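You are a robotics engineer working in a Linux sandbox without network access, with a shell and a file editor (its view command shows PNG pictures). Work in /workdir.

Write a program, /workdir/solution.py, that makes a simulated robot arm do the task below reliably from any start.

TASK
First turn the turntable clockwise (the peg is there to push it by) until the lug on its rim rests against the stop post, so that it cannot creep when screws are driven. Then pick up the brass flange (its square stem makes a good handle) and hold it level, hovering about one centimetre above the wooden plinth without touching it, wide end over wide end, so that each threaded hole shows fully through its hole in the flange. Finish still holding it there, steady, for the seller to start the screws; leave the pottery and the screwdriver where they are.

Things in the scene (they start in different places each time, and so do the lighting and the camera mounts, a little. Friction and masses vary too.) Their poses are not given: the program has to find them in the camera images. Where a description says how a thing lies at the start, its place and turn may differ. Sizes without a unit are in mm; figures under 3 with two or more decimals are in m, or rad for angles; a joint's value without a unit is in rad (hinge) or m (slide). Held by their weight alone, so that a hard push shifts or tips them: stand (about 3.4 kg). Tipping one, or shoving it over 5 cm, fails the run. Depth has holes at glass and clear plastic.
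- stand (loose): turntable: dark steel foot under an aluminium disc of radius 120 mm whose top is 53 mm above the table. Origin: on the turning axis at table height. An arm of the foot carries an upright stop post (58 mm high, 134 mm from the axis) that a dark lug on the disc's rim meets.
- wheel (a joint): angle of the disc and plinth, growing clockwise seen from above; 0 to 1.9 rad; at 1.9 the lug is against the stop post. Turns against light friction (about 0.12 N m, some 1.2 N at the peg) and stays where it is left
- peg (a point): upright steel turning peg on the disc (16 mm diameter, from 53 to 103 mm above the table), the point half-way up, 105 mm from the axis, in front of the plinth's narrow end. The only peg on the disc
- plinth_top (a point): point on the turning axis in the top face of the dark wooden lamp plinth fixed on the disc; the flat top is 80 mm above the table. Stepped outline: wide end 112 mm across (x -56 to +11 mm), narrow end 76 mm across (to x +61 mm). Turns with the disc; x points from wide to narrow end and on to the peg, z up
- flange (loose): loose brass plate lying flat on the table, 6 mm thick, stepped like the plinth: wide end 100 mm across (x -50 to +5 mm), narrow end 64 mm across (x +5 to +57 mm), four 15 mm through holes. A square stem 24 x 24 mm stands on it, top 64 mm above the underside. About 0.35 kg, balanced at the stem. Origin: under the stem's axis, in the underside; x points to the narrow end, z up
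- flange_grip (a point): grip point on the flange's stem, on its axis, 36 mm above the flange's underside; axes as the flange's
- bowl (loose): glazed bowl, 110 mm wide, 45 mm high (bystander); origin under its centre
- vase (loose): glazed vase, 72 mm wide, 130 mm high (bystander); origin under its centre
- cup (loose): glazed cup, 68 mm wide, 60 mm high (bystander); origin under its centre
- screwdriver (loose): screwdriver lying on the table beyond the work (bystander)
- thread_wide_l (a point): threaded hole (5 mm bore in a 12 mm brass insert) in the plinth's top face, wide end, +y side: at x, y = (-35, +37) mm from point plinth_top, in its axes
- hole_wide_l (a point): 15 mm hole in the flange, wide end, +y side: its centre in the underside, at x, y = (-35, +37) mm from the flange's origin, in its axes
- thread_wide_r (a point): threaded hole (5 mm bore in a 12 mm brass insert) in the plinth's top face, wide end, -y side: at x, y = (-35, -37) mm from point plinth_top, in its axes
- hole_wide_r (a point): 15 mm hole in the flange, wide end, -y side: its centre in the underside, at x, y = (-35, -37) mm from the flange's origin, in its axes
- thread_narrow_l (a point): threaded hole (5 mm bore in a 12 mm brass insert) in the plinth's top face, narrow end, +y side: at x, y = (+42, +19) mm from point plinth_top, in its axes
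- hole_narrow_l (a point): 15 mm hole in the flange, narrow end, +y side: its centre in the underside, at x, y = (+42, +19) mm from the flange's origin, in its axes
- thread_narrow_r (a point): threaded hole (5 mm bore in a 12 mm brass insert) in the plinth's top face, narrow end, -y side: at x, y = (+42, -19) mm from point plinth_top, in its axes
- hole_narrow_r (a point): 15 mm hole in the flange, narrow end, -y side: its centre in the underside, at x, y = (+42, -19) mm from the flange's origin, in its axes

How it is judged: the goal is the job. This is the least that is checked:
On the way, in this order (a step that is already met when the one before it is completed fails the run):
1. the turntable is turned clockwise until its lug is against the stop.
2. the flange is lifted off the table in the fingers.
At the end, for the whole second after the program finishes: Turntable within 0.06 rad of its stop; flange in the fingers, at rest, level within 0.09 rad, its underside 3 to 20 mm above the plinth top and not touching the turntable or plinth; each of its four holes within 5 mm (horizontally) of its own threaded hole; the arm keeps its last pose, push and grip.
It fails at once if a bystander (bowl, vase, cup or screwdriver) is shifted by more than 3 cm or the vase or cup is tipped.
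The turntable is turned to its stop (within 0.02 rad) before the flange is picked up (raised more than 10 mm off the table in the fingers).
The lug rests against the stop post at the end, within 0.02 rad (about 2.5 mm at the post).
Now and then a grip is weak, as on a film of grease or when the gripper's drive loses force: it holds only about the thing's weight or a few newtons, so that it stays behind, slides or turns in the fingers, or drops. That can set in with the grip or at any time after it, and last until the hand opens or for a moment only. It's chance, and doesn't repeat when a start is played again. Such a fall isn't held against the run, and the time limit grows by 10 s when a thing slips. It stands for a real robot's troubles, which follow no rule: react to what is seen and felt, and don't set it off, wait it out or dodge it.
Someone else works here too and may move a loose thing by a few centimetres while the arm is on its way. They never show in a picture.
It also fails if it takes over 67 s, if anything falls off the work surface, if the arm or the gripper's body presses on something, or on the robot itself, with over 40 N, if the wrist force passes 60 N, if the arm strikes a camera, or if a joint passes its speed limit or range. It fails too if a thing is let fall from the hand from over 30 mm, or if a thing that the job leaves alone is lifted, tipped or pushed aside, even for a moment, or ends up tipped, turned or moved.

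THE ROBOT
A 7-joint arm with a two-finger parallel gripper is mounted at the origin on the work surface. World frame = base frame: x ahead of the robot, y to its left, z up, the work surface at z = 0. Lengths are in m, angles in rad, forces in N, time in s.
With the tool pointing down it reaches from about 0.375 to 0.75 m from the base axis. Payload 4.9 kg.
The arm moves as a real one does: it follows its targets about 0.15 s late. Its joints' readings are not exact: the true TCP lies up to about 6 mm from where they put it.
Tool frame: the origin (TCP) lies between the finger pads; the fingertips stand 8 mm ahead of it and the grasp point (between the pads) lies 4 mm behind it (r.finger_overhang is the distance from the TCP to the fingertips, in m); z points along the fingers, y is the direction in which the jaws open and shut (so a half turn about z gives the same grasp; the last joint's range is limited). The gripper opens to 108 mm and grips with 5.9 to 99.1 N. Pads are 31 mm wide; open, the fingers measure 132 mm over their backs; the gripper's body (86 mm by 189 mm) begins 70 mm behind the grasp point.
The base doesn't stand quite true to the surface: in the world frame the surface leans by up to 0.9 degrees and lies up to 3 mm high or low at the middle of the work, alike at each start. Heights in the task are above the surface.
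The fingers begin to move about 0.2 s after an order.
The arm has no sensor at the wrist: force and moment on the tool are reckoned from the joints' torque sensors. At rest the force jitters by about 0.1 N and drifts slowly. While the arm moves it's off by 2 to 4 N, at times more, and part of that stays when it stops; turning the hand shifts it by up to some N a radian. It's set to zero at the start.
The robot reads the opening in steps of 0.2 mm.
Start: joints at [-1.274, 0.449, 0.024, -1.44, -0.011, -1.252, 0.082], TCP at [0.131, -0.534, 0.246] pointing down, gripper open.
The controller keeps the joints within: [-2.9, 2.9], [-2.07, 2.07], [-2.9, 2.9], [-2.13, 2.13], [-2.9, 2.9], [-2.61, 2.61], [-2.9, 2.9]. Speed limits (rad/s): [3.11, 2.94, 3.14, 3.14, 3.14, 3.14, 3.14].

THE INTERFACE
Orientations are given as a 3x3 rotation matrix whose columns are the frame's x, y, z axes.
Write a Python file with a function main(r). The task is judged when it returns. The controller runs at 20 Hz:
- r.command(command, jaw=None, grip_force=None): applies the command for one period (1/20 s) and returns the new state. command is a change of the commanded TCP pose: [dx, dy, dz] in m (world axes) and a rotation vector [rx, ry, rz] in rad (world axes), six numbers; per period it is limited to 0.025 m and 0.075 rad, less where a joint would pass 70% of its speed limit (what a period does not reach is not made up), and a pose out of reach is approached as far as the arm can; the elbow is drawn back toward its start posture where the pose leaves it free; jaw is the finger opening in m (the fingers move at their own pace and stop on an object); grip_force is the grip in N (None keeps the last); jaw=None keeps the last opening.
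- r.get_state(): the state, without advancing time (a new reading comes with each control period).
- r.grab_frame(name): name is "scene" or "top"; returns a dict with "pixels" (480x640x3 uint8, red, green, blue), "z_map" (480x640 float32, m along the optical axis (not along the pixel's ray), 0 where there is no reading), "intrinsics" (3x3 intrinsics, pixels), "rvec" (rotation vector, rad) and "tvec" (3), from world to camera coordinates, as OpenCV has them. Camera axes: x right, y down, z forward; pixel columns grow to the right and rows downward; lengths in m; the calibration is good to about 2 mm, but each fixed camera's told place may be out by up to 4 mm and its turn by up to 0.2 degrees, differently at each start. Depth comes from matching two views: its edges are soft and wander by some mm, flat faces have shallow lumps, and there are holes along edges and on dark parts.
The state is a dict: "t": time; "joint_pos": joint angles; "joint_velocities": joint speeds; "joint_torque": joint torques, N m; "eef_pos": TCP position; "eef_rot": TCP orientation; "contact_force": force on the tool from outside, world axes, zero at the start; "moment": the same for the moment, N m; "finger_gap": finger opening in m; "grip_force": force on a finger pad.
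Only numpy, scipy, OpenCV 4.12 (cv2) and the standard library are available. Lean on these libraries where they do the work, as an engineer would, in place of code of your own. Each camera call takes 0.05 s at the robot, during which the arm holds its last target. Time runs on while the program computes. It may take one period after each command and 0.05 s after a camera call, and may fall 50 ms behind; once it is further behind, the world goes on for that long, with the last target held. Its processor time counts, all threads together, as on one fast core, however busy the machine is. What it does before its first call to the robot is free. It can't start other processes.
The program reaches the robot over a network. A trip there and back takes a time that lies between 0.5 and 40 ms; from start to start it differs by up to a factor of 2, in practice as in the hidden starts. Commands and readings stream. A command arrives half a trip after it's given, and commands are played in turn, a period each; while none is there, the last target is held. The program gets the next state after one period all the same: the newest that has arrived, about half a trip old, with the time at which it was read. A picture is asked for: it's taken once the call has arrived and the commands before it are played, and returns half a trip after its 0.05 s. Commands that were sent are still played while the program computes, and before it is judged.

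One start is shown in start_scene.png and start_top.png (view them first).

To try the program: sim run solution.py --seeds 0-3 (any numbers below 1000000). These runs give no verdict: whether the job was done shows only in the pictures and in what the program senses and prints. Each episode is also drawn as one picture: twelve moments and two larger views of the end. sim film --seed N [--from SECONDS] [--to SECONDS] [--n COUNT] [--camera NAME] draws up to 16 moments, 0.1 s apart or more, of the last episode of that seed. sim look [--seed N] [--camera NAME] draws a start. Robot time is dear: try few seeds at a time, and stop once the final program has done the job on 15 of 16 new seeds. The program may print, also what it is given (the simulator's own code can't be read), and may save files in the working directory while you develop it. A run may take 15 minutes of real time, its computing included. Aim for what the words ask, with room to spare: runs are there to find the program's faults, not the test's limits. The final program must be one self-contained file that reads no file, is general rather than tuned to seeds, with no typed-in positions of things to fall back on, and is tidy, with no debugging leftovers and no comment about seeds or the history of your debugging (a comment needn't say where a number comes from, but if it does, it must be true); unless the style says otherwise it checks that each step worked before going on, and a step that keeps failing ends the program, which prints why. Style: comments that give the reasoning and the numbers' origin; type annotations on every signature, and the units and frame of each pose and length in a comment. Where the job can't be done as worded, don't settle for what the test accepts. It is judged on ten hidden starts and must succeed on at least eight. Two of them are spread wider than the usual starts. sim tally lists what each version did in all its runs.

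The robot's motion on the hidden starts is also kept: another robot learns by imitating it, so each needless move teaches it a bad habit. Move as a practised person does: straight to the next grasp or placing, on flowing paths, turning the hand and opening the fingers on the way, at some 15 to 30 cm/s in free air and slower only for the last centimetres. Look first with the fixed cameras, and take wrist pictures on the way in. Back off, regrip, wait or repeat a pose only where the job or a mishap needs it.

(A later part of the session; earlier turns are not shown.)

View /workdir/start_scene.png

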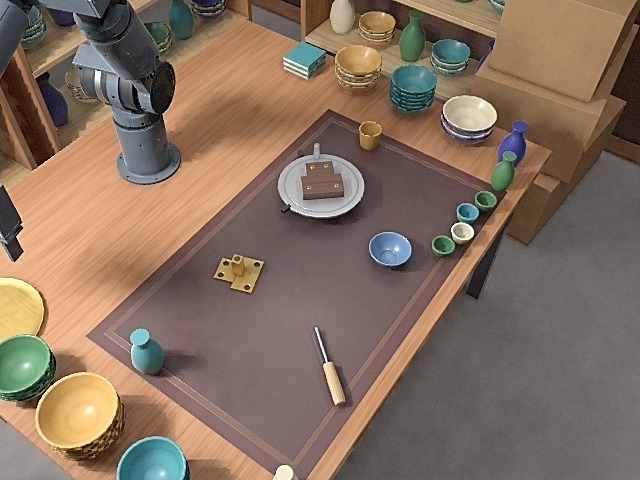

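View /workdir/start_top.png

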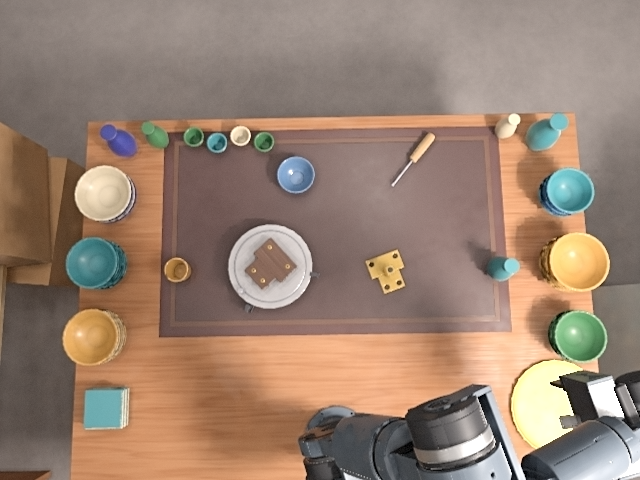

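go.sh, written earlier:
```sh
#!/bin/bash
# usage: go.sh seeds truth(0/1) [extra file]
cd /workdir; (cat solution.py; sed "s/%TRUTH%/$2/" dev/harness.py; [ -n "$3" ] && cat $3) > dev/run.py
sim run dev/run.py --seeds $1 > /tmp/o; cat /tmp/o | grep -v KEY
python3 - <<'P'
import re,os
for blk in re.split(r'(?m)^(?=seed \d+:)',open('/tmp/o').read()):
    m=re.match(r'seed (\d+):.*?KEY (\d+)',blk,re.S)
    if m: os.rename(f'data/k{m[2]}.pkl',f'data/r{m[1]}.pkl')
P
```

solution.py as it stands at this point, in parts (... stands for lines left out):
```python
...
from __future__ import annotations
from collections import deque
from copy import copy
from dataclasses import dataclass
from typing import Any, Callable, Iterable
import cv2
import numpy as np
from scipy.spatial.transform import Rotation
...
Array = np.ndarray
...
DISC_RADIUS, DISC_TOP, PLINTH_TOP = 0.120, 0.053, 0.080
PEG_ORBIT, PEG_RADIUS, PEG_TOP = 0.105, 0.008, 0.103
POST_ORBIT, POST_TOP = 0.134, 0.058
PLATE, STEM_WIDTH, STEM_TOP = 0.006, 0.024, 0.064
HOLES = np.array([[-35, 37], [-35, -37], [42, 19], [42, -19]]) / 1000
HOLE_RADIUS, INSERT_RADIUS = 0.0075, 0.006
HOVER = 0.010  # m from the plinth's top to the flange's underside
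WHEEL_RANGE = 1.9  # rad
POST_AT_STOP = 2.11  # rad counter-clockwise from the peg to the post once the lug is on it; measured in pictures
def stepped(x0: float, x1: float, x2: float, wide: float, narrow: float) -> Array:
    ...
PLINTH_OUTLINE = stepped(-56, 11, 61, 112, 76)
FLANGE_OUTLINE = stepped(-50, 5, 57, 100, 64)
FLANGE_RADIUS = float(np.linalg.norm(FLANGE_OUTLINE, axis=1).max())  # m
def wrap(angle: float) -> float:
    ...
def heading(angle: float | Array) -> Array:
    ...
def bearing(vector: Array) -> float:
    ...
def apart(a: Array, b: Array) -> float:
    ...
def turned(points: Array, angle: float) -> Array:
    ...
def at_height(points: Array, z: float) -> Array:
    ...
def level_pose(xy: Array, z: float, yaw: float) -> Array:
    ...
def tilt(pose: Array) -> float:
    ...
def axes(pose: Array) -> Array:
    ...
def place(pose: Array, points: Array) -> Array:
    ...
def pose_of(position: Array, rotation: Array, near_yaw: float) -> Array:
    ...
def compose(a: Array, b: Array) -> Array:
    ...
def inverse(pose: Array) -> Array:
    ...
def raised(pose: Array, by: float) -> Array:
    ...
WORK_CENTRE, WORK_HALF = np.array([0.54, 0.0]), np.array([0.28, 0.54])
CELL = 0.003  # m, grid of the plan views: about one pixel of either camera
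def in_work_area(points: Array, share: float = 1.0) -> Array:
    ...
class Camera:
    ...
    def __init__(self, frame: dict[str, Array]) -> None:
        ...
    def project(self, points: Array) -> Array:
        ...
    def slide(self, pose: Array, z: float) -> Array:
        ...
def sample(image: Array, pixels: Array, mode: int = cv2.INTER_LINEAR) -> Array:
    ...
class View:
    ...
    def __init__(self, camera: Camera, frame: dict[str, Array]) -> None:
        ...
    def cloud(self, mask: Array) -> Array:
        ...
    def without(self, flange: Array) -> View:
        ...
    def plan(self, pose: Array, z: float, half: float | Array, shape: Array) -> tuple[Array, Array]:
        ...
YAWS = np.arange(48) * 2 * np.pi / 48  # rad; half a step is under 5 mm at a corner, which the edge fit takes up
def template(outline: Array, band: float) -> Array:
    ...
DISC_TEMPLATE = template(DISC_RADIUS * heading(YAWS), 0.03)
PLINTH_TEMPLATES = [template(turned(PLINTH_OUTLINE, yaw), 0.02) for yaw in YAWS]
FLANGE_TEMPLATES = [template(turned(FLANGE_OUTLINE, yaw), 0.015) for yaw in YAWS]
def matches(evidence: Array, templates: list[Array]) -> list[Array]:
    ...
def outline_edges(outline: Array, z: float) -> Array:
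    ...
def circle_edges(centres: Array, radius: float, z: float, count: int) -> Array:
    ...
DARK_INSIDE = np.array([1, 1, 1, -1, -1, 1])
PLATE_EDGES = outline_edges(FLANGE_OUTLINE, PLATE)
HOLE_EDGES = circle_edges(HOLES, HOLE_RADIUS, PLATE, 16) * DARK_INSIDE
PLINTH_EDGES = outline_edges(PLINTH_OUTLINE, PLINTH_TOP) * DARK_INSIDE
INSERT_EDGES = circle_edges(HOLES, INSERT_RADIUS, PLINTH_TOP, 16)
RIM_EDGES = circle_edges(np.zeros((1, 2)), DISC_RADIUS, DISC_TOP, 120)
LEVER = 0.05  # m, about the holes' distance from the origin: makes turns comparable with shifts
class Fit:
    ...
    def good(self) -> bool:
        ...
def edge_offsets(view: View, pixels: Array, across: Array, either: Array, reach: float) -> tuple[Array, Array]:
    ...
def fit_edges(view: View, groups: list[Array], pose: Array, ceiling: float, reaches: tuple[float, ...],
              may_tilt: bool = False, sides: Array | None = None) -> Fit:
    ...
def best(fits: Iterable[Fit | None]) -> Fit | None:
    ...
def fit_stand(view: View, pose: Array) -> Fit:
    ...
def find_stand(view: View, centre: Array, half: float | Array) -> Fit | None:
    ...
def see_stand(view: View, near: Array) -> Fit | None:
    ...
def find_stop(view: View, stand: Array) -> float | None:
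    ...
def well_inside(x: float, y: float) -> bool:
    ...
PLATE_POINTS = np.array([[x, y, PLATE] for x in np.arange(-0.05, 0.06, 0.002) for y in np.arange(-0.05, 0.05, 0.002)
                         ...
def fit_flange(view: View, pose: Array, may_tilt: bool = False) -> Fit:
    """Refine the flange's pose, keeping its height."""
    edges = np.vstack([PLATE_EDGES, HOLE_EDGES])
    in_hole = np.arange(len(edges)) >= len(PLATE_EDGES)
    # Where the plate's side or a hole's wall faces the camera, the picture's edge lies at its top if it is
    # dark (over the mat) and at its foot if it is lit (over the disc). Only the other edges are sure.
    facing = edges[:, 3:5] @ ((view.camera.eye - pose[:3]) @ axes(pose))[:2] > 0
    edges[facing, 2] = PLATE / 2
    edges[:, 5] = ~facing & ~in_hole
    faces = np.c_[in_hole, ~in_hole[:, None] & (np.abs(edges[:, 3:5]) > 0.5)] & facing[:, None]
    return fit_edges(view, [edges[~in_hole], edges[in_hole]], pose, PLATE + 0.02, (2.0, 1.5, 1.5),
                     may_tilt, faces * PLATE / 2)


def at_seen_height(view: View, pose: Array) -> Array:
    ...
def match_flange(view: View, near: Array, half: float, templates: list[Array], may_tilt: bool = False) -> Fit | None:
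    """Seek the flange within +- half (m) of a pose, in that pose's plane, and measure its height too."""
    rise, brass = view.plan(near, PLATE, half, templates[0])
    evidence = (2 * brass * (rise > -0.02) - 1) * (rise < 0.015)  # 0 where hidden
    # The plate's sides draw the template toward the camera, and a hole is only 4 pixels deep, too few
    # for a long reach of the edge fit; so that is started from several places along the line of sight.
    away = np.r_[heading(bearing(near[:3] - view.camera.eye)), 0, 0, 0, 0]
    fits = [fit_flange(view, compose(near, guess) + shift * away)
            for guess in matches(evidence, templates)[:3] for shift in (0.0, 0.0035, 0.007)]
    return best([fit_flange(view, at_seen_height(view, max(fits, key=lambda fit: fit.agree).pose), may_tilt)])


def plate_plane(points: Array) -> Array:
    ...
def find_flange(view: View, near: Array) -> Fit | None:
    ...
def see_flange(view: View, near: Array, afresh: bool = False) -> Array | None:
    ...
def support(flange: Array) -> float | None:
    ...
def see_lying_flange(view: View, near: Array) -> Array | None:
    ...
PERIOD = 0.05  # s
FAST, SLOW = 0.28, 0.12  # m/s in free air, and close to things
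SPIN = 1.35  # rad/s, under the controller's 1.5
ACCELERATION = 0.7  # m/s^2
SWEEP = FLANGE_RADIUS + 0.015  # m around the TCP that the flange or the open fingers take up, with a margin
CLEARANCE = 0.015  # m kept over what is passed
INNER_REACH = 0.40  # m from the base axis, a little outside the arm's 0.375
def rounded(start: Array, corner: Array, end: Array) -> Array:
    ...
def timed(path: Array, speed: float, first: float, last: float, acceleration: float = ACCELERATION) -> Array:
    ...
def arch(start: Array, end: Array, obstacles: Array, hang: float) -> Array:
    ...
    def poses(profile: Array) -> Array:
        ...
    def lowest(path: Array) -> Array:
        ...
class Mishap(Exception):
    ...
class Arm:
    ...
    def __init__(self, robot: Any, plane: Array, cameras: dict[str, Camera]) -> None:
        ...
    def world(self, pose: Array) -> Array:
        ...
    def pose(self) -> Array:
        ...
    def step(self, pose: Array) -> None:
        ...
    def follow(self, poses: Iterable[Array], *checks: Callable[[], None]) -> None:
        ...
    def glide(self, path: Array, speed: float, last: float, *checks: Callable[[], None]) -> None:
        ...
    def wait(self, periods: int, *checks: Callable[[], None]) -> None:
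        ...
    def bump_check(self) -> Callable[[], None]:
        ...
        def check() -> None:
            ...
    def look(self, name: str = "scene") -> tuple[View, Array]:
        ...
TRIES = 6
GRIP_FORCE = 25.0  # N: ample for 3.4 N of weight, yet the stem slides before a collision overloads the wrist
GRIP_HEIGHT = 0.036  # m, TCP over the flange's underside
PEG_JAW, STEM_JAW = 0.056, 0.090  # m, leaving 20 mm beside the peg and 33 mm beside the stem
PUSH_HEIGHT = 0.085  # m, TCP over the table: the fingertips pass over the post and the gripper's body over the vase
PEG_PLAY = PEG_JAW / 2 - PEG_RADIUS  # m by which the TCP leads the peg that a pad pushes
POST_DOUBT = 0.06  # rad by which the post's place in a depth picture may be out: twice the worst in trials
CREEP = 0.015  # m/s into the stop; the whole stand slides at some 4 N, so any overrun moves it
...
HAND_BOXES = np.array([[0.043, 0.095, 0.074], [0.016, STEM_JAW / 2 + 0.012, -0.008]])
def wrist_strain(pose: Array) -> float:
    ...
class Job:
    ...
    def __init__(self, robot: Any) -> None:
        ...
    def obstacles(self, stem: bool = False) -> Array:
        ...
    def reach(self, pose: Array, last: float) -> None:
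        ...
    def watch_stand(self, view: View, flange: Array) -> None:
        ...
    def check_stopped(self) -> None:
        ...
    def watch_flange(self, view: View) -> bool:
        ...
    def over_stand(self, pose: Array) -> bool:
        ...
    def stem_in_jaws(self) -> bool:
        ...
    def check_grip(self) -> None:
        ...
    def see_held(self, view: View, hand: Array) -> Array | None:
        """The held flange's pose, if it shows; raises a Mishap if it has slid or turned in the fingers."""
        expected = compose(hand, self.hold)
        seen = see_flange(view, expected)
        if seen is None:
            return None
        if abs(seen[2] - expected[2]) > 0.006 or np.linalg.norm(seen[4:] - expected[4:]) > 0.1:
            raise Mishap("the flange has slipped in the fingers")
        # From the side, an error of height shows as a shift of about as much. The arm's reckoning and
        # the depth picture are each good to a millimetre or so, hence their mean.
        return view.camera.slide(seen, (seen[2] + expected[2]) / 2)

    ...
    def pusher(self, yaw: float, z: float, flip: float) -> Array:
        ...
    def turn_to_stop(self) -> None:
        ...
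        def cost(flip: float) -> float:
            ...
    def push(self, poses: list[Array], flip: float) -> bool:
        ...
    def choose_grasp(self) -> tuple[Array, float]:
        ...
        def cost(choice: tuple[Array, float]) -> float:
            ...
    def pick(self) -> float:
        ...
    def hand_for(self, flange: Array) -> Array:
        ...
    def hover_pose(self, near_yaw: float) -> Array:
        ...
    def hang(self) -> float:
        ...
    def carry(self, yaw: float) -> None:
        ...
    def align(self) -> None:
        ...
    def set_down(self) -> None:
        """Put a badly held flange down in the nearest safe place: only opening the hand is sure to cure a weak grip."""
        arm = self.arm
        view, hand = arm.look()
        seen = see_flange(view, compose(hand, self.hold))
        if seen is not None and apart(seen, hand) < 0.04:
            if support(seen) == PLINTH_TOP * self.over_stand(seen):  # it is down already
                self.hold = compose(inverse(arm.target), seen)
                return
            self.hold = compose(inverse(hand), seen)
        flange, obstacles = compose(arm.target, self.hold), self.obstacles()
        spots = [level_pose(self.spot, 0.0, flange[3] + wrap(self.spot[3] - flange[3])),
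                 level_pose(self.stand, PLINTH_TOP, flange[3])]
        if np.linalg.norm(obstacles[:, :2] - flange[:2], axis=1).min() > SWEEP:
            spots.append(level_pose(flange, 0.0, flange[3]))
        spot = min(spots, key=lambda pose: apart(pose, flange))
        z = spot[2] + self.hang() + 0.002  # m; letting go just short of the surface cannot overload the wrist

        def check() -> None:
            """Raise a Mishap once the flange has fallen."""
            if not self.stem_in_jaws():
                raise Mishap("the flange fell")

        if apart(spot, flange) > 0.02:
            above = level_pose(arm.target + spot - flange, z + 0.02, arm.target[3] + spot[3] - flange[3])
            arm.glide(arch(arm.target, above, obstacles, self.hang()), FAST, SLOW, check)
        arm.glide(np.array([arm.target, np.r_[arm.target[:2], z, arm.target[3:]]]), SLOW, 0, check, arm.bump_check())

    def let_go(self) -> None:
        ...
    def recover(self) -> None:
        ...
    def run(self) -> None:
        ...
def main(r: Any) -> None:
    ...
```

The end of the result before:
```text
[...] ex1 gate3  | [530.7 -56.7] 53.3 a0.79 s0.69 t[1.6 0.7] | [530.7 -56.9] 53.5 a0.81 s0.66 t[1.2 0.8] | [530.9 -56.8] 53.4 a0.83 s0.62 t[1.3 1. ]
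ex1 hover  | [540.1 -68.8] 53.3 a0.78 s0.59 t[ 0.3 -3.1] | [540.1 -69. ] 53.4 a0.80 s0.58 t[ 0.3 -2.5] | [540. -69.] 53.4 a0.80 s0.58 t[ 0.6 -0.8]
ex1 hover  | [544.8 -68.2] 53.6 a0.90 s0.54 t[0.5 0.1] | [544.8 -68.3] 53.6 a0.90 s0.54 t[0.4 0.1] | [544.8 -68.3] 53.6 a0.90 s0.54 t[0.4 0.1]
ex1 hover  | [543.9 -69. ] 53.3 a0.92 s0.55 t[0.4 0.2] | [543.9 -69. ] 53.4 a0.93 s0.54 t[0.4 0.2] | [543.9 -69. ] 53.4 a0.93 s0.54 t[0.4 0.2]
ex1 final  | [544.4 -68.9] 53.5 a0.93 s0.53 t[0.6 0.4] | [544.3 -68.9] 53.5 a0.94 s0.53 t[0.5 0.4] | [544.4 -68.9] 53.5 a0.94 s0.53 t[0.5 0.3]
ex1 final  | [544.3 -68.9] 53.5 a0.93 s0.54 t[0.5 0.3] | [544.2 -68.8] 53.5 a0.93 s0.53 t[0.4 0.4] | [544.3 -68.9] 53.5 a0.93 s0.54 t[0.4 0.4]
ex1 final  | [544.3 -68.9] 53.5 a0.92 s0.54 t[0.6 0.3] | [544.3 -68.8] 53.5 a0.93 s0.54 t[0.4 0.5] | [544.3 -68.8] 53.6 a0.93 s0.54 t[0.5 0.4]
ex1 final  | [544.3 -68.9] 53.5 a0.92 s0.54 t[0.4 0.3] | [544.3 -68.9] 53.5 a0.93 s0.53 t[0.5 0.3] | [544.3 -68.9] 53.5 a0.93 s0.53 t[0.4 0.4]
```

```bash
cd /workdir; python3 - <<'E'
s=open('solution.py').read()
def rep(a,b):
    global s
    assert s.count(a)==1,a
    s=s.replace(a,b)
rep("    edges[:, 5] = ~facing & ~in_hole\n","    edges[:, 5] = ~in_hole  # the disc can be brighter than the plate\n")
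rep("(0.0, 0.0035, 0.007)","(-0.001, 0.0025, 0.006)")
rep('''        if seen is None:
            return None
        if abs(seen[2]''','''        if seen is None or abs(seen[3] - expected[3]) > 0.3:  # a square stem in shut jaws cannot have turned so
            return None
        if abs(seen[2]''')
rep("if seen is not None and apart(seen, hand) < 0.04:","if seen is not None and apart(seen, hand) < 0.04 and abs(seen[3] - hand[3] - self.hold[3]) < 0.3:")
open('solution.py','w').write(s)
E
dev/go.sh 7-12 1 | grep -v drawn
```

```bash
cd /workdir; sed -n '/^# -* the arm/,$p' solution.py; awk 'length>120{print FILENAME": "FNR": "length}' solution.py
```

```text
seed 7: ran (21.06 s, 0.15 s of it while the program computed)
  peaks (forces smoothed over 0.04 s; joint_speed as a share of its limit): {'wrist_N': 5.86, 'joint_speed': 0.48}
  printed:
    9.2 s: the grip has lost its force
      held t=11.5 [-4.7 -2.8 -0.2  0.2  0.3  0.6] 0.99
      held t=13.3 [-4.5 -4.2  1.1  0.1  1.4 -1.6] 0.67
      held t=14.0 [-5.5 -3.1 -0.3  0.4  0.9  1.1] 0.90
      held t=14.1 [-5.  -3.5  0.7  0.2  0.9  0.6] 0.91
    holding the flange 10.4 mm over the plinth, worst hole seen 1.2 mm off
    DONE t=14.2 stand [ 0.558 -0.21   1.763] shift [ 0.1 -0.4] stop-pred -0.004 flange moved [-5.1 -0.6]
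    after 1 s: gap 0.023865 grip 24.99851882457733
    TRUTH gap 9.4 d [-0.86  1.22  0.28] worst 1.7 stand top [ 0.53 -0.09  0.28] agree 0.91
seed 8: ran (22.79 s, 0.32 s of it while the program computed)
  peaks (forces smoothed over 0.04 s; joint_speed as a share of its limit): {'wrist_N': 6.17, 'joint_speed': 0.25}; upsets: ['flange was moved 16 mm at 9.5 s']
  printed:
      held t=11.9 [ 2.3 -3.   0.1  0.1 -0.2  0.4] 1.00
      held t=14.3 [-3.2 -1.4 -2.9  0.1  1.3 -0.1] 0.76
      held t=15.1 [-1.6 -3.3 -1.5  0.2  0.2  0.7] 0.92
      held t=15.2 [-1.3 -3.3 -1.2  0.2  0.5  0.1] 0.93
      held t=15.7 [-1.2 -3.3 -1.5  0.5  0.4 -0. ] 0.88
      held t=15.8 [-2.1 -2.2 -2.9  0.5  0.5  0. ] 0.87
    holding the flange 9.5 mm over the plinth, worst hole seen 0.6 mm off
    DONE t=15.9 stand [0.517 0.25  2.551] shift [ 0.2 -0.6] stop-pred -0.017 flange moved [ 9.3 11.8]
    after 1 s: gap 0.023865 grip 24.997052550315857
    TRUTH gap 9.6 d [-0.22  0.2  -0.02] worst 0.3 stand top [ 0.52  1.26 -0.47] agree 0.86
seed 9: ran (19.28 s, 0.24 s of it while the program computed)
  peaks (forces smoothed over 0.04 s; joint_speed as a share of its limit): {'wrist_N': 9.61, 'joint_speed': 0.44}; upsets: ['flange was moved 22 mm at 6.4 s']
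  printed:
      held t=8.8 [ 4.8 -3.6  2.   0.4 -0.4 -0.7] 0.93
      held t=10.9 [-4.   1.7 -2.   1.7  3.  -2.8] 0.63
      held t=11.6 [-4.8  2.2 -2.4  0.6  0.9  0.4] 0.79
      held t=11.8 [-4.1  2.  -1.1  0.3  1.1  0.6] 0.76
      held t=12.2 [-5.3  2.7 -3.1  0.3  1.1 -0.3] 0.80
      held t=12.4 [-5.4  2.8 -3.3  0.4  1.3 -0.2] 0.80
    holding the flange 9.2 mm over the plinth, worst hole seen 0.3 mm off
    DONE t=12.4 stand [ 0.446 -0.223  1.808] shift [ 0.5 -0.5] stop-pred 0.010 flange moved [-18.8 -12.2]
    after 1 s: gap 0.023865 grip 24.991059601306915
    TRUTH gap 9.9 d [ 0.38 -0.51 -0.42] worst 1.0 stand top [ 0.14 -0.27 -0.14] agree 0.89
seed 10: ran (21.28 s, 0.28 s of it while the program computed)
  peaks (forces smoothed over 0.04 s; joint_speed as a share of its limit): {'wrist_N': 9.64, 'joint_speed': 0.23}
  printed:
      held t=10.8 [ 0.6 -0.8  0.2  0.3 -0.9  0.8] 1.00
      held t=12.9 [-0.2 -1.3 -0.5  0.7  3.9 -0. ] 0.72
      held t=13.6 [-0.7 -2.4 -0.4  0.7  0.4  0.8] 0.94
      held t=13.7 [-0.3 -3.2  0.8  0.7  1.1  1.7] 0.92
      held t=14.2 [-1.  -2.7 -0.2  1.1 -0.5  1.1] 0.81
      held t=14.3 [-0.8 -3.5  0.6  1.1  0.2  1.4] 0.83
    holding the flange 9.9 mm over the plinth, worst hole seen 0.4 mm off
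    DONE t=14.3 stand [0.51  0.117 1.897] shift [ 0.5 -0.4] stop-pred 0.006 flange moved [ 1.3 -0.3]
    after 1 s: gap 0.023865 grip 24.996280074119568
    TRUTH gap 10.1 d [ 1.41  0.31 -0.38] worst 1.7 stand top [ 0.66  0.36 -0.15] agree 0.96
seed 11: ran (19.57 s, 0.21 s of it while the program computed)
  peaks (forces smoothed over 0.04 s; joint_speed as a share of its limit): {'wrist_N': 18.27, 'joint_speed': 0.49}
  printed:
      held t=10.2 [ 0.5 -3.4 -2.   0.6 -0.2 -0.1] 1.00
      held t=11.9 [ -5.4 -15.4  -1.9   0.2   1.1   1.9] 0.66
      held t=12.6 [ -5.1 -15.8  -1.8   0.4   0.8   1. ] 0.99
      held t=12.8 [ -4.9 -16.5  -1.1   0.3   0.5   1.5] 0.97
    holding the flange 9.2 mm over the plinth, worst hole seen 1.1 mm off
    DONE t=12.9 stand [0.488 0.078 1.533] shift [ 0.3 -0.2] stop-pred -0.013 flange moved [-0.1 -0.3]
    after 1 s: gap 0.023865 grip 24.992381036281586
    TRUTH gap 9.7 d [ 1.12 -1.17  0.32] worst 1.9 stand top [ 0.5  -0.11  0.14] agree 0.79
seed 12: ran (20.1 s, 0.23 s of it while the program computed)
  peaks (forces smoothed over 0.04 s; joint_speed as a share of its limit): {'wrist_N': 8.68, 'joint_speed': 0.51}
  printed:
      held t=9.4 [-2.3  0.1 -1.5  0.6  0.  -0.1] 0.99
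      held t=12.2 [-0.7 -7.2 -2.3  0.5  1.1  2. ] 0.81
      held t=12.9 [-0.8 -6.3 -1.9  0.3 -0.7  1.6] 0.93
      held t=13.1 [-1.1 -6.1 -2.3  0.2 -0.6  2. ] 0.90
    holding the flange 9.2 mm over the plinth, worst hole seen 1.3 mm off
    DONE t=13.2 stand [ 0.502 -0.225  1.309] shift [ 0.2 -0. ] stop-pred -0.002 flange moved [-1.6  0.6]
    after 1 s: gap 0.023865 grip 24.99606817960739
    TRUTH gap 10.1 d [ 2.73 -2.19 -0.19] worst 3.7 stand top [ 0.33 -0.37 -0.19] agree 0.85
6 run
```

```text
# ---------------------------------------------------------------- the arm
class Mishap(Exception):
    """A step did not work, and the job has to be taken up again from how things are now."""


class Arm:
    """Streams hand poses to the robot and takes pictures."""

    def __init__(self, robot: Any, plane: Array, cameras: dict[str, Camera]) -> None:
        self.robot, self.cameras = robot, cameras
        self.plane = plane  # world z of the table = plane . (x, y, 1), m
        self.state = robot.get_state()
        self.target = np.zeros(6)  # the commanded hand pose
        self.target = self.pose()
        self.sent: deque[Array] = deque(maxlen=8)  # the last commanded poses
        self.speed = 0.0  # m/s at which the last path ended
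        self.jaw: float | None = None  # m

    def world(self, pose: Array) -> Array:
        """A pose's position (m) in the world frame."""
        return pose[:3] + [0, 0, self.plane @ [pose[0], pose[1], 1]]

    def pose(self) -> Array:
        """The hand's pose as the joints read it."""
        x, y, z = self.state["eef_pos"]
        position = np.array([x, y, z - self.plane @ [x, y, 1]])
        return pose_of(position, self.state["eef_rot"] * [1, -1, -1], self.target[3])

    def step(self, pose: Array) -> None:
        """Command a hand pose for one period."""
        # Commands are changes, and what a joint limit cuts off is not made up. When the hand is slow it
        # should be where it was sent four periods ago; if it is not, take that into the commanded pose.
        if len(self.sent) == self.sent.maxlen and np.abs(self.sent[-1] - self.sent[0]).max() < 0.005:
            lost = self.pose() - self.sent[-4]
            if np.linalg.norm(lost[:3]) > 0.004 or np.linalg.norm(lost[3:]) > 0.02:
                self.target = self.target + lost
                self.sent.clear()
        turn = cv2.Rodrigues(axes(pose) @ axes(self.target).T)[0].ravel()
        change = np.r_[self.world(pose) - self.world(self.target), turn]
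        share = min(1.0, 0.0245 / max(np.linalg.norm(change[:3]), 1e-9), 0.074 / max(np.linalg.norm(turn), 1e-9))
        self.state = self.robot.command(share * change, self.jaw, GRIP_FORCE)
        self.target = self.target + share * (pose - self.target)
        self.sent.append(self.target)

    def follow(self, poses: Iterable[Array], *checks: Callable[[], None]) -> None:
        """Command one hand pose per period, running the checks after each."""
        self.speed = 0.0
        for pose in poses:
            self.step(pose)
            for check in checks:
                check()

    def glide(self, path: Array, speed: float, last: float, *checks: Callable[[], None]) -> None:
        """Move along a path of hand poses at up to speed, ending at the speed last (m/s)."""
        self.follow(timed(path, speed, self.speed, last), *checks)
        self.speed = last

    def wait(self, periods: int, *checks: Callable[[], None]) -> None:
        """Keep the commanded pose."""
        self.follow([self.target] * periods, *checks)

    def bump_check(self) -> Callable[[], None]:
        """A check for a descent: it lifts the hand off whatever it lands on."""
        free = self.state["contact_force"][2]

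        def check() -> None:
            """Raise a Mishap at 14 N, well over what the motion itself makes of the reading."""
            if self.state["contact_force"][2] - free > 14:
                self.follow([raised(self.pose(), 0.008)] * 4)
                raise Mishap("the hand met something on its way down")

        return check

    def look(self, name: str = "scene") -> tuple[View, Array]:
        """A picture, and the hand's pose when it was taken, 0.05 s before the next reading."""
        before, then = self.pose(), self.state["t"]
        frame = self.robot.grab_frame(name)
        self.state = self.robot.get_state()
        share = np.clip(1 - PERIOD / max(self.state["t"] - then, 1e-3), 0, 1)
        return View(self.cameras[name], frame), before + share * (self.pose() - before)


# ---------------------------------------------------------------- the job
TRIES = 6
GRIP_FORCE = 25.0  # N: ample for 3.4 N of weight, yet the stem slides before a collision overloads the wrist
GRIP_HEIGHT = 0.036  # m, TCP over the flange's underside
PEG_JAW, STEM_JAW = 0.056, 0.090  # m, leaving 20 mm beside the peg and 33 mm beside the stem
PUSH_HEIGHT = 0.085  # m, TCP over the table: the fingertips pass over the post and the gripper's body over the vase
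PEG_PLAY = PEG_JAW / 2 - PEG_RADIUS  # m by which the TCP leads the peg that a pad pushes
POST_DOUBT = 0.06  # rad by which the post's place in a depth picture may be out: twice the worst in trials
CREEP = 0.015  # m/s into the stop; the whole stand slides at some 4 N, so any overrun moves it
# m, hand frame: half sizes in x and y, and lowest z, of the gripper's body and of the fingers opened for the stem.
HAND_BOXES = np.array([[0.043, 0.095, 0.074], [0.016, STEM_JAW / 2 + 0.012, -0.008]])


def wrist_strain(pose: Array) -> float:
    """A cost for hand poses that bring the last joint (+-2.9 rad, give or take the elbow's swing) near its limit."""
    return 10 * max(abs(pose[3] - bearing(pose)) - 2.2, 0.0)


class Job:
    """What is known of the scene, and the steps of the job."""

    def __init__(self, robot: Any) -> None:
        """Survey the table with both cameras while the arm is still out of the way."""
        frames = {name: robot.grab_frame(name) for name in ("top", "scene")}
        cameras = {name: Camera(frame) for name, frame in frames.items()}
        top, scene = (View(cameras[name], frames[name]) for name in ("top", "scene"))
        from_top = find_stand(top, WORK_CENTRE, WORK_HALF)
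        from_side = from_top and (best([fit_stand(scene, from_top.pose)]) or find_stand(scene, from_top.pose, 0.02))
        if not from_side:
            raise Mishap("the turntable does not show in both cameras")
        # The mean of the two cameras is the best guess, and both are shifted to agree with it.
        self.stand = level_pose((from_top.pose + from_side.pose) / 2, 0.0, from_side.pose[3])
        self.spread = from_side.spread  # m, of the stand's pose
        for view, fit in ((top, from_top), (scene, from_side)):
            view.camera.eye[:2] += self.stand[:2] - fit.pose[:2]
        stop = find_stop(top, self.stand) or find_stop(scene, self.stand)
        anywhere = level_pose(WORK_CENTRE, 0.0, 0.0)
        flange = see_lying_flange(top, anywhere)
        flange = see_lying_flange(scene, anywhere) if flange is None else flange
        if stop is None or flange is None:
            raise Mishap("the stop post does not show" if stop is None else "the flange does not show")
        self.stop_yaw = stop  # rad, the plinth's yaw at the stop
        self.stopped = False  # whether the wheel has been pushed to the stop
        self.knocked = False  # whether a mishap may have moved the turntable since
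        self.flange = flange  # its pose where it lies
        self.spot = flange  # its pose where it last lay on the table
        self.hold: Array | None = None  # its pose in the hand's frame while it is gripped
        points = top.cloud((top.height > 0.02) & (top.cover < 0.2))[::3]  # higher things are the arm
        others = (np.linalg.norm(points[:, :2] - self.stand[:2], axis=1) > POST_ORBIT + 0.03) & (
            np.linalg.norm(points[:, :2] - flange[:2], axis=1) > 0.04)
        self.bystanders = points[others & in_work_area(points)]  # m, table frame
        self.arm = Arm(robot, (cameras["top"].plane + cameras["scene"].plane) / 2, cameras)
        self.fingertips = robot.finger_overhang  # m below the TCP

    # ------------------------------------------------------------ keeping track
    def obstacles(self, stem: bool = False) -> Array:
        """Points (m, table frame) on top of everything that the hand must pass over, the flange's stem on request."""
        stand = np.vstack([at_height((POST_ORBIT + 0.008) * heading(YAWS), POST_TOP), PLINTH_EDGES[::4, :3],
                           [PEG_ORBIT, 0, PEG_TOP]])
        return np.vstack([self.bystanders, place(self.stand, stand), *[raised(self.flange, STEM_TOP)[:3]] * stem])

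    def reach(self, pose: Array, last: float) -> None:
        """Take the empty hand over everything to a pose, arriving at the speed last (m/s)."""
        self.arm.glide(arch(self.arm.target, pose, self.obstacles(stem=True), self.fingertips), FAST, last)

    def watch_stand(self, view: View, flange: Array) -> None:
        """Take the turntable's pose from a picture with the flange at a pose, if it has moved or shows better."""
        fit = see_stand(view.without(flange), self.stand)
        if fit is None:
            return
        shift, turn = apart(fit.pose, self.stand), fit.pose[3] - self.stand[3]
        # The largest errors of yaw in trial pictures grew with the spread's square: 0.015 rad at 0.5 mm.
        # More than that is asked for while nothing is known to have knocked the turntable.
        doubt = 0.015 * (fit.spread ** 2 + self.spread ** 2) / 0.0005 ** 2 * (1.0 if self.knocked else 2.5)
        if shift > max(0.008, doubt * DISC_RADIUS):  # the whole stand was moved, post and all
            self.stop_yaw = find_stop(view, fit.pose) or self.stop_yaw + turn
            self.stopped &= fit.pose[3] - self.stop_yaw < POST_DOUBT
        elif shift > doubt * DISC_RADIUS or abs(turn) > doubt:
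            self.stopped &= turn < doubt
        elif fit.spread < self.spread and not self.over_stand(flange):
            self.stop_yaw += turn
        else:
            return
        self.stand, self.spread = fit.pose, fit.spread

    def check_stopped(self) -> None:
        """Raise a Mishap unless the lug is against the post."""
        if not self.stopped:
            raise Mishap("the turntable is not at its stop")

    def watch_flange(self, view: View) -> bool:
        """Bring the lying flange's pose up to date, if it shows."""
        pose = see_lying_flange(view, self.flange)
        if pose is not None:
            self.flange = pose
        return pose is not None

    def over_stand(self, pose: Array) -> bool:
        """Whether a pose's origin is over the turntable's disc."""
        return apart(pose, self.stand) < DISC_RADIUS

    def stem_in_jaws(self) -> bool:
        """Whether the fingers stand as far apart as the stem is wide."""
        return abs(self.arm.state["finger_gap"] - STEM_WIDTH) < 0.003

    def check_grip(self) -> None:
        """Raise a Mishap if the fingers have lost the stem or their force."""
        if not self.stem_in_jaws():
            raise Mishap("the stem is not between the fingers")
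        if self.arm.state["grip_force"] < 0.7 * GRIP_FORCE:
            raise Mishap("the grip has lost its force")

    def see_held(self, view: View, hand: Array) -> Array | None:
        """The held flange's pose, if it shows; raises a Mishap if it has slid or turned in the fingers."""
        expected = compose(hand, self.hold)
        seen = see_flange(view, expected)
        if seen is None or abs(seen[3] - expected[3]) > 0.3:  # a square stem in shut jaws cannot have turned so
            return None
        if abs(seen[2] - expected[2]) > 0.006 or np.linalg.norm(seen[4:] - expected[4:]) > 0.1:
            raise Mishap("the flange has slipped in the fingers")
        # From the side, an error of height shows as a shift of about as much. The arm's reckoning and
        # the depth picture are each good to a millimetre or so, hence their mean.
        return view.camera.slide(seen, (seen[2] + expected[2]) / 2)

    # ------------------------------------------------------------ turning
    def pusher(self, yaw: float, z: float, flip: float) -> Array:
        """The hand pose, at height z (m), whose trailing pad lies flat on the peg when the plinth has this yaw (rad)."""
        return level_pose(self.stand[:2] + turned(np.array([PEG_ORBIT, -PEG_PLAY]), yaw), z, yaw + flip)

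    def turn_to_stop(self) -> None:
        """Push the peg round between loose fingers, which cannot force the stand off its axis."""
        arm, lead = self.arm, PEG_PLAY / PEG_ORBIT  # rad by which the hand starts early, to straddle the peg evenly
        gate = PEG_TOP + self.fingertips + 0.025  # m, TCP height

        def cost(flip: float) -> float:
            """How awkward the push is with the hand turned by flip (rad)."""
            first, last = self.pusher(self.stand[3] + lead, gate, flip), self.pusher(self.stop_yaw, gate, flip)
            return abs(first[3] - arm.target[3]) + wrist_strain(first) + wrist_strain(last)

        flip = min(np.arange(-4, 5) * np.pi, key=cost)
        arm.jaw = PEG_JAW
        self.reach(self.pusher(self.stand[3] + lead, gate, flip), SLOW)
        self.watch_stand(arm.look()[0], self.flange)  # someone may have moved it meanwhile

        start, entry = self.stand[3], self.stand[3] + lead
        creep_from = min(self.stop_yaw + 0.08, entry - 0.08)  # rad; 8 mm covers the usual error of arm and camera
        turn_in = rounded(np.array([entry, PUSH_HEIGHT + 0.015]), np.array([entry, PUSH_HEIGHT]),
                          np.array([entry - 0.07, PUSH_HEIGHT]))
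        sweep = at_height(np.linspace(entry - 0.07, creep_from, 40)[:, None], PUSH_HEIGHT)
        path = [self.pusher(yaw, z, flip) for yaw, z in [(entry, gate - 0.012), *turn_in, *sweep]]
        # Braking gently keeps the disc from coasting away from the pad.
        poses = list(timed(np.array([arm.target, *path]), SLOW, arm.speed, CREEP, 0.4))
        poses += [self.pusher(yaw, PUSH_HEIGHT, flip)
                  for yaw in np.arange(creep_from, self.stop_yaw - 0.15, -CREEP * PERIOD / PEG_ORBIT)[1:]]
        felt = self.push(poses, flip)

        # Take the pad off the peg at once: the command is ahead of the hand.
        arm.follow([self.pusher(arm.pose()[3] - flip + 0.06, PUSH_HEIGHT, flip)])
        view, pushed = arm.look()[0], level_pose(self.stand, 0.0, self.stop_yaw)
        self.watch_flange(view)
        fit = see_stand(view.without(self.flange), pushed) or see_stand(arm.look("top")[0].without(self.flange), pushed)
        if fit is None:  # hidden by the arm: go by feel, and let the next picture give the yaw
            self.stand, self.spread, self.stopped = pushed, 0.001, felt
        else:
            self.stand, self.spread = fit.pose, fit.spread
            blocked = felt and abs(fit.pose[3] - start) < 0.02  # pushed once more, it would not turn
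            self.stopped = blocked or fit.pose[3] - self.stop_yaw < POST_DOUBT
        self.check_stopped()
        self.stop_yaw, self.knocked = self.stand[3], False

    def push(self, poses: list[Array], flip: float) -> bool:
        """Follow hand poses until the lug is felt to meet the post; returns whether it was.

        The wrist's reading wanders by more than the stand can resist, but the pad's is steady. It shows
        half the push: 0.6 N while the disc turns, and was measured at 1.6 N or more against the post.
        """
        arm, bump = self.arm, self.arm.bump_check()
        recent: deque[float] = deque([np.inf], maxlen=5)
        for pose in poses:
            arm.follow([pose], bump)
            force = arm.state["grip_force"]
            if arm.pose()[3] - flip < self.stop_yaw + 0.2 and force > max(np.median(recent) + 0.35, 1.0):
                return True
            recent.append(force)
        return False

    # ------------------------------------------------------------ picking
    def choose_grasp(self) -> tuple[Array, float]:
        """The flange's pose in the hand for the best of the stem's four grasps, and the plinth's yaw (rad) to turn it to."""
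        arm, obstacles = self.arm, self.obstacles()
        side = bearing(arm.cameras["scene"].eye - self.stand[:3])

        def cost(choice: tuple[Array, float]) -> float:
            """Turning (rad), and penalties for a change of grasp, the wrist's limit, lack of room and a poor last view."""
            hold, yaw = choice
            grasp, end = compose(self.flange, inverse(hold)), level_pose(self.stand, 0.0, yaw - hold[3])
            around = place(inverse(grasp), obstacles)
            intrusion = np.c_[-np.abs(around[:, :2]), around[:, 2]][:, None] + HAND_BOXES * [1, 1, -1]
            squeeze = max(intrusion.min(2).max() + CLEARANCE, 0.0)  # m by which the clearance falls short
            turn = abs(grasp[3] - arm.target[3])
            return (turn + (turn > 0.2) + abs(end[3] - grasp[3]) + wrist_strain(grasp) + wrist_strain(end)
                    + 500 * squeeze + 2 * abs(np.sin(end[3] - side)))

        nearest = self.flange[3] + wrap(self.stand[3] - self.flange[3])
        quarters = round((self.flange[3] - arm.target[3]) / (np.pi / 2)) + np.arange(-3, 4)
        return min(((level_pose(np.zeros(2), -GRIP_HEIGHT, quarter * np.pi / 2), nearest + turns * 2 * np.pi)
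                    for quarter in quarters for turns in (-1, 0, 1)), key=cost)

    def pick(self) -> float:
        """Grip the stem; returns the yaw (rad, whole turns included) that the flange is to be turned to."""
        arm = self.arm
        hold, yaw = self.choose_grasp()
        grasp = compose(self.flange, inverse(hold))
        over_stem = STEM_TOP - GRIP_HEIGHT + self.fingertips + CLEARANCE  # m above the grasp
        offset = compose(inverse(grasp), arm.target)
        if np.hypot(offset[0], offset[1]) < 0.012 and np.abs(offset[3:]).max() < 0.2:  # after a slip, it may be
            corner = raised(grasp, np.clip(offset[2] / 2, 0, over_stem))
        else:
            arm.jaw = STEM_JAW
            self.reach(raised(grasp, over_stem + 0.02), SLOW)
            view = arm.look()[0]  # someone may have moved things meanwhile
            self.watch_flange(view)
            self.watch_stand(view, self.flange)
            self.check_stopped()
            planned, grasp = grasp, compose(self.flange, inverse(hold))
            if apart(grasp, planned) > 0.08 or (np.abs(grasp - planned)[3:] > [0.5, 0.2, 0.2]).any():
                raise Mishap("the flange was moved")
            corner = raised(grasp, over_stem)
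        descent = timed(np.vstack([rounded(arm.target, corner, 0.8 * corner + 0.2 * grasp), grasp]), SLOW, arm.speed, 0)

        # The fingers start 0.2 s late and take 0.5 s to close, which leaves time for a last look.
        bump = arm.bump_check()
        arm.follow(descent[:-3], bump)
        arm.jaw = 0.0
        arm.follow(descent[-3:], bump)
        aimed = self.flange
        self.watch_flange(arm.look()[0])
        if apart(aimed, self.flange) > 0.006 or np.abs(aimed - self.flange)[3:].max() > 0.15:
            raise Mishap("the flange was moved")
        for _ in range(24):
            arm.wait(1)
            if arm.state["grip_force"] > 0.8 * GRIP_FORCE and self.stem_in_jaws():
                break
        self.check_grip()
        arm.wait(1)
        self.hold = np.r_[0, 0, compose(inverse(arm.pose()), self.flange)[2], hold[3:]]
        if abs(self.flange[2]) < 0.001:
            self.spot = self.flange
        return yaw

    # ------------------------------------------------------------ holding it over the plinth
    def hand_for(self, flange: Array) -> Array:
        """The hand pose that puts the held flange at a pose."""
        return compose(flange, inverse(self.hold))

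    def hover_pose(self, near_yaw: float) -> Array:
        """The flange's goal pose, with its yaw within pi of near_yaw (rad)."""
        return level_pose(self.stand, PLINTH_TOP + HOVER, near_yaw + wrap(self.stand[3] - near_yaw))

    def hang(self) -> float:
        """How far (m) the held flange's lowest edge is below the TCP, with the hand as it is now."""
        flange = compose(self.arm.target, self.hold)
        return self.arm.target[2] - flange[2] + FLANGE_RADIUS * np.sin(tilt(flange))

    def carry(self, yaw: float) -> None:
        """Lift the flange, turn it to about a yaw (rad) on the way and lower it to its hover."""
        arm = self.arm
        way = self.hover_pose(yaw) - self.flange
        if np.linalg.norm(way[:3]) < 0.03 and np.abs(way[3:]).max() < 0.2:  # it was set down on the plinth
            path = rounded(arm.target, arm.target + [0, 0, way[2], 0, 0, 0], arm.target + way)
            arm.glide(path, SLOW, 0, self.check_grip)
            return
        # A flange that fell beside the turntable may reach in under the disc, and is drawn out as it rises.
        under = max(DISC_RADIUS + FLANGE_RADIUS - apart(self.flange, self.stand), 0.0) * (self.flange[2] < DISC_TOP / 2)
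        lifted = arm.target + [*under * heading(bearing(self.flange - self.stand)), 0.035, 0, 0, 0]
        arm.glide(np.array([arm.target, lifted]), SLOW, SLOW, self.check_grip)
        self.see_held(*arm.look())  # a weak grip is best found out while the flange is low
        # From 40 mm up, a flange that has slid to the fingertips still clears the plinth.
        above = self.hand_for(raised(self.hover_pose(yaw), 0.03))
        arm.glide(arch(arm.target, above, self.obstacles(), self.hang()), FAST, 0.06, self.check_grip)
        view, hand = arm.look()
        seen, expected = self.see_held(view, hand), compose(hand, self.hold)
        seen = expected if seen is None else seen
        self.watch_stand(view, seen)
        self.check_stopped()
        # The stand's pose is the camera's, so the hand is led by where that camera sees the flange.
        goal = self.hand_for(self.hover_pose(yaw) - (seen - expected) * [1, 1, 0, 1, 0, 0])
        path = rounded(arm.target, np.r_[goal[:2], (goal[2] + arm.target[2]) / 2, goal[3:]], goal)
        arm.glide(path, SLOW, 0, self.check_grip, arm.bump_check())

    def align(self) -> None:
        """Measure the flange against the plinth at rest, and correct until hole lies over hole."""
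        arm, holes = self.arm, at_height(HOLES, 0.0)
        for allowed in (0.0015, 0.0018, 0.002, 0.0022, 0.0025):  # m of the 5 mm, eased so that noise is not chased
            arm.wait(4, self.check_grip)  # the arm follows some 0.18 s late
            poses, tilts = [], []
            for _ in range(2):
                arm.wait(1, self.check_grip)
                view, hand = arm.look()
                seen = self.see_held(view, hand)
                if seen is not None:
                    poses.append(seen)
                    tilts.append(tilt(fit_flange(view, seen, may_tilt=True).pose))
            if not poses:
                continue
            flange = np.mean(poses, 0)
            self.watch_stand(view, flange)
            self.check_stopped()
            if abs(flange[2] - compose(hand, self.hold)[2]) > 0.002:  # 4 mm by the depth alone: four times its error
                raise Mishap("the flange has slid in the fingers")
            goal = self.hover_pose(flange[3])
            miss = np.linalg.norm((place(flange, holes) - place(goal, holes))[:, :2], axis=1).max()
            if miss < allowed and abs(flange[2] - goal[2]) < 0.0025:
                # Only with the plinth squarely behind it do the flange's edges tell its tilt, to about 0.035 rad.
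                if min(tilts) > 0.065:
                    raise Mishap("the flange has turned in the fingers")
                arm.wait(1, self.check_grip)
                print(f"holding the flange {1000 * (flange[2] - PLINTH_TOP):.1f} mm over the plinth, "
                      f"worst hole seen {1000 * miss:.1f} mm off")
                return
            corrected = compose(goal, compose(inverse(flange), arm.target))
            arm.glide(np.array([arm.target, corrected]), SLOW / 2, 0, self.check_grip, arm.bump_check())
        raise Mishap("the flange cannot be seen to settle over the holes")

    # ------------------------------------------------------------ mishaps
    def set_down(self) -> None:
        """Put a badly held flange down in the nearest safe place: only opening the hand is sure to cure a weak grip."""
        arm = self.arm
        view, hand = arm.look()
        seen = see_flange(view, compose(hand, self.hold))
        if seen is not None and apart(seen, hand) < 0.04 and abs(seen[3] - hand[3] - self.hold[3]) < 0.3:
            if support(seen) == PLINTH_TOP * self.over_stand(seen):  # it is down already
                self.hold = compose(inverse(arm.target), seen)
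                return
            self.hold = compose(inverse(hand), seen)
        flange, obstacles = compose(arm.target, self.hold), self.obstacles()
        spots = [level_pose(self.spot, 0.0, flange[3] + wrap(self.spot[3] - flange[3])),
                 level_pose(self.stand, PLINTH_TOP, flange[3])]
        if np.linalg.norm(obstacles[:, :2] - flange[:2], axis=1).min() > SWEEP:
            spots.append(level_pose(flange, 0.0, flange[3]))
        spot = min(spots, key=lambda pose: apart(pose, flange))
        z = spot[2] + self.hang() + 0.002  # m; letting go just short of the surface cannot overload the wrist

        def check() -> None:
            """Raise a Mishap once the flange has fallen."""
            if not self.stem_in_jaws():
                raise Mishap("the flange fell")

        if apart(spot, flange) > 0.02:
            above = level_pose(arm.target + spot - flange, z + 0.02, arm.target[3] + spot[3] - flange[3])
            arm.glide(arch(arm.target, above, obstacles, self.hang()), FAST, SLOW, check)
        arm.glide(np.array([arm.target, np.r_[arm.target[:2], z, arm.target[3:]]]), SLOW, 0, check, arm.bump_check())

    def let_go(self) -> None:
        """Set the flange down if it is still held, and open the fingers."""
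        arm = self.arm
        if self.hold is not None:
            try:
                if self.stem_in_jaws():
                    self.set_down()
            except Mishap as mishap:
                print(f"while setting it down: {mishap}")
            flange = compose(arm.target, self.hold)
            self.flange = level_pose(flange, PLINTH_TOP * self.over_stand(flange), flange[3])  # where to look first
            self.knocked |= apart(flange, self.stand) < POST_ORBIT + 2 * FLANGE_RADIUS
            if not self.stem_in_jaws() or self.hold[2] + STEM_TOP + self.fingertips < 0.01:
                # Fingers that shut just over the stem would drag it along as they open.
                arm.jaw = STEM_JAW
                arm.follow([np.r_[arm.target[:2], arm.pose()[2] + 0.012, arm.target[3:]]])
            self.hold = None
        if arm.jaw == 0.0 or arm.state["finger_gap"] < PEG_JAW - 0.005:
            arm.jaw = STEM_JAW
            arm.wait(12)  # the time the fingers take to open

    def recover(self) -> None:
        """Empty the hand and find out how things lie."""
        arm = self.arm
        self.let_go()
        for attempt in range(2):
            for name in ("scene", "top"):
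                view = arm.look(name)[0]
                seen = self.watch_flange(view)
                if not seen or support(self.flange) is None:  # it may still be tumbling
                    arm.wait(6)
                    view = arm.look(name)[0]
                    seen = self.watch_flange(view)
                if seen:
                    self.watch_stand(view, self.flange)
                    return
            if attempt == 0:  # the arm may be hiding it
                swing = -np.sign(arm.target[1] or 1.0) * 0.5  # rad about the base, toward the middle of the table
                self.reach(level_pose(turned(arm.target[:2], swing), 0.22, arm.target[3] + swing), 0)
        raise Mishap("the flange does not show face up anywhere")

    def run(self) -> None:
        """Do the job, taking it up again after each mishap; raises a Mishap if that does not help."""
        for tries_left in reversed(range(TRIES)):
            try:
                if not self.stopped:
                    self.turn_to_stop()
                self.carry(self.pick())
                self.align()
                return
            except Mishap as mishap:
                print(f"{self.arm.state['t']:.1f} s: {mishap}")
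                self.recover()
                if not tries_left:
                    raise


def main(r: Any) -> None:
    """Run the job on the robot r."""
    try:
        Job(r).run()
    except Mishap as mishap:
        print(f"giving up: {mishap}")
solution.py: 778: 121
solution.py: 840: 125
solution.py: 845: 123
```

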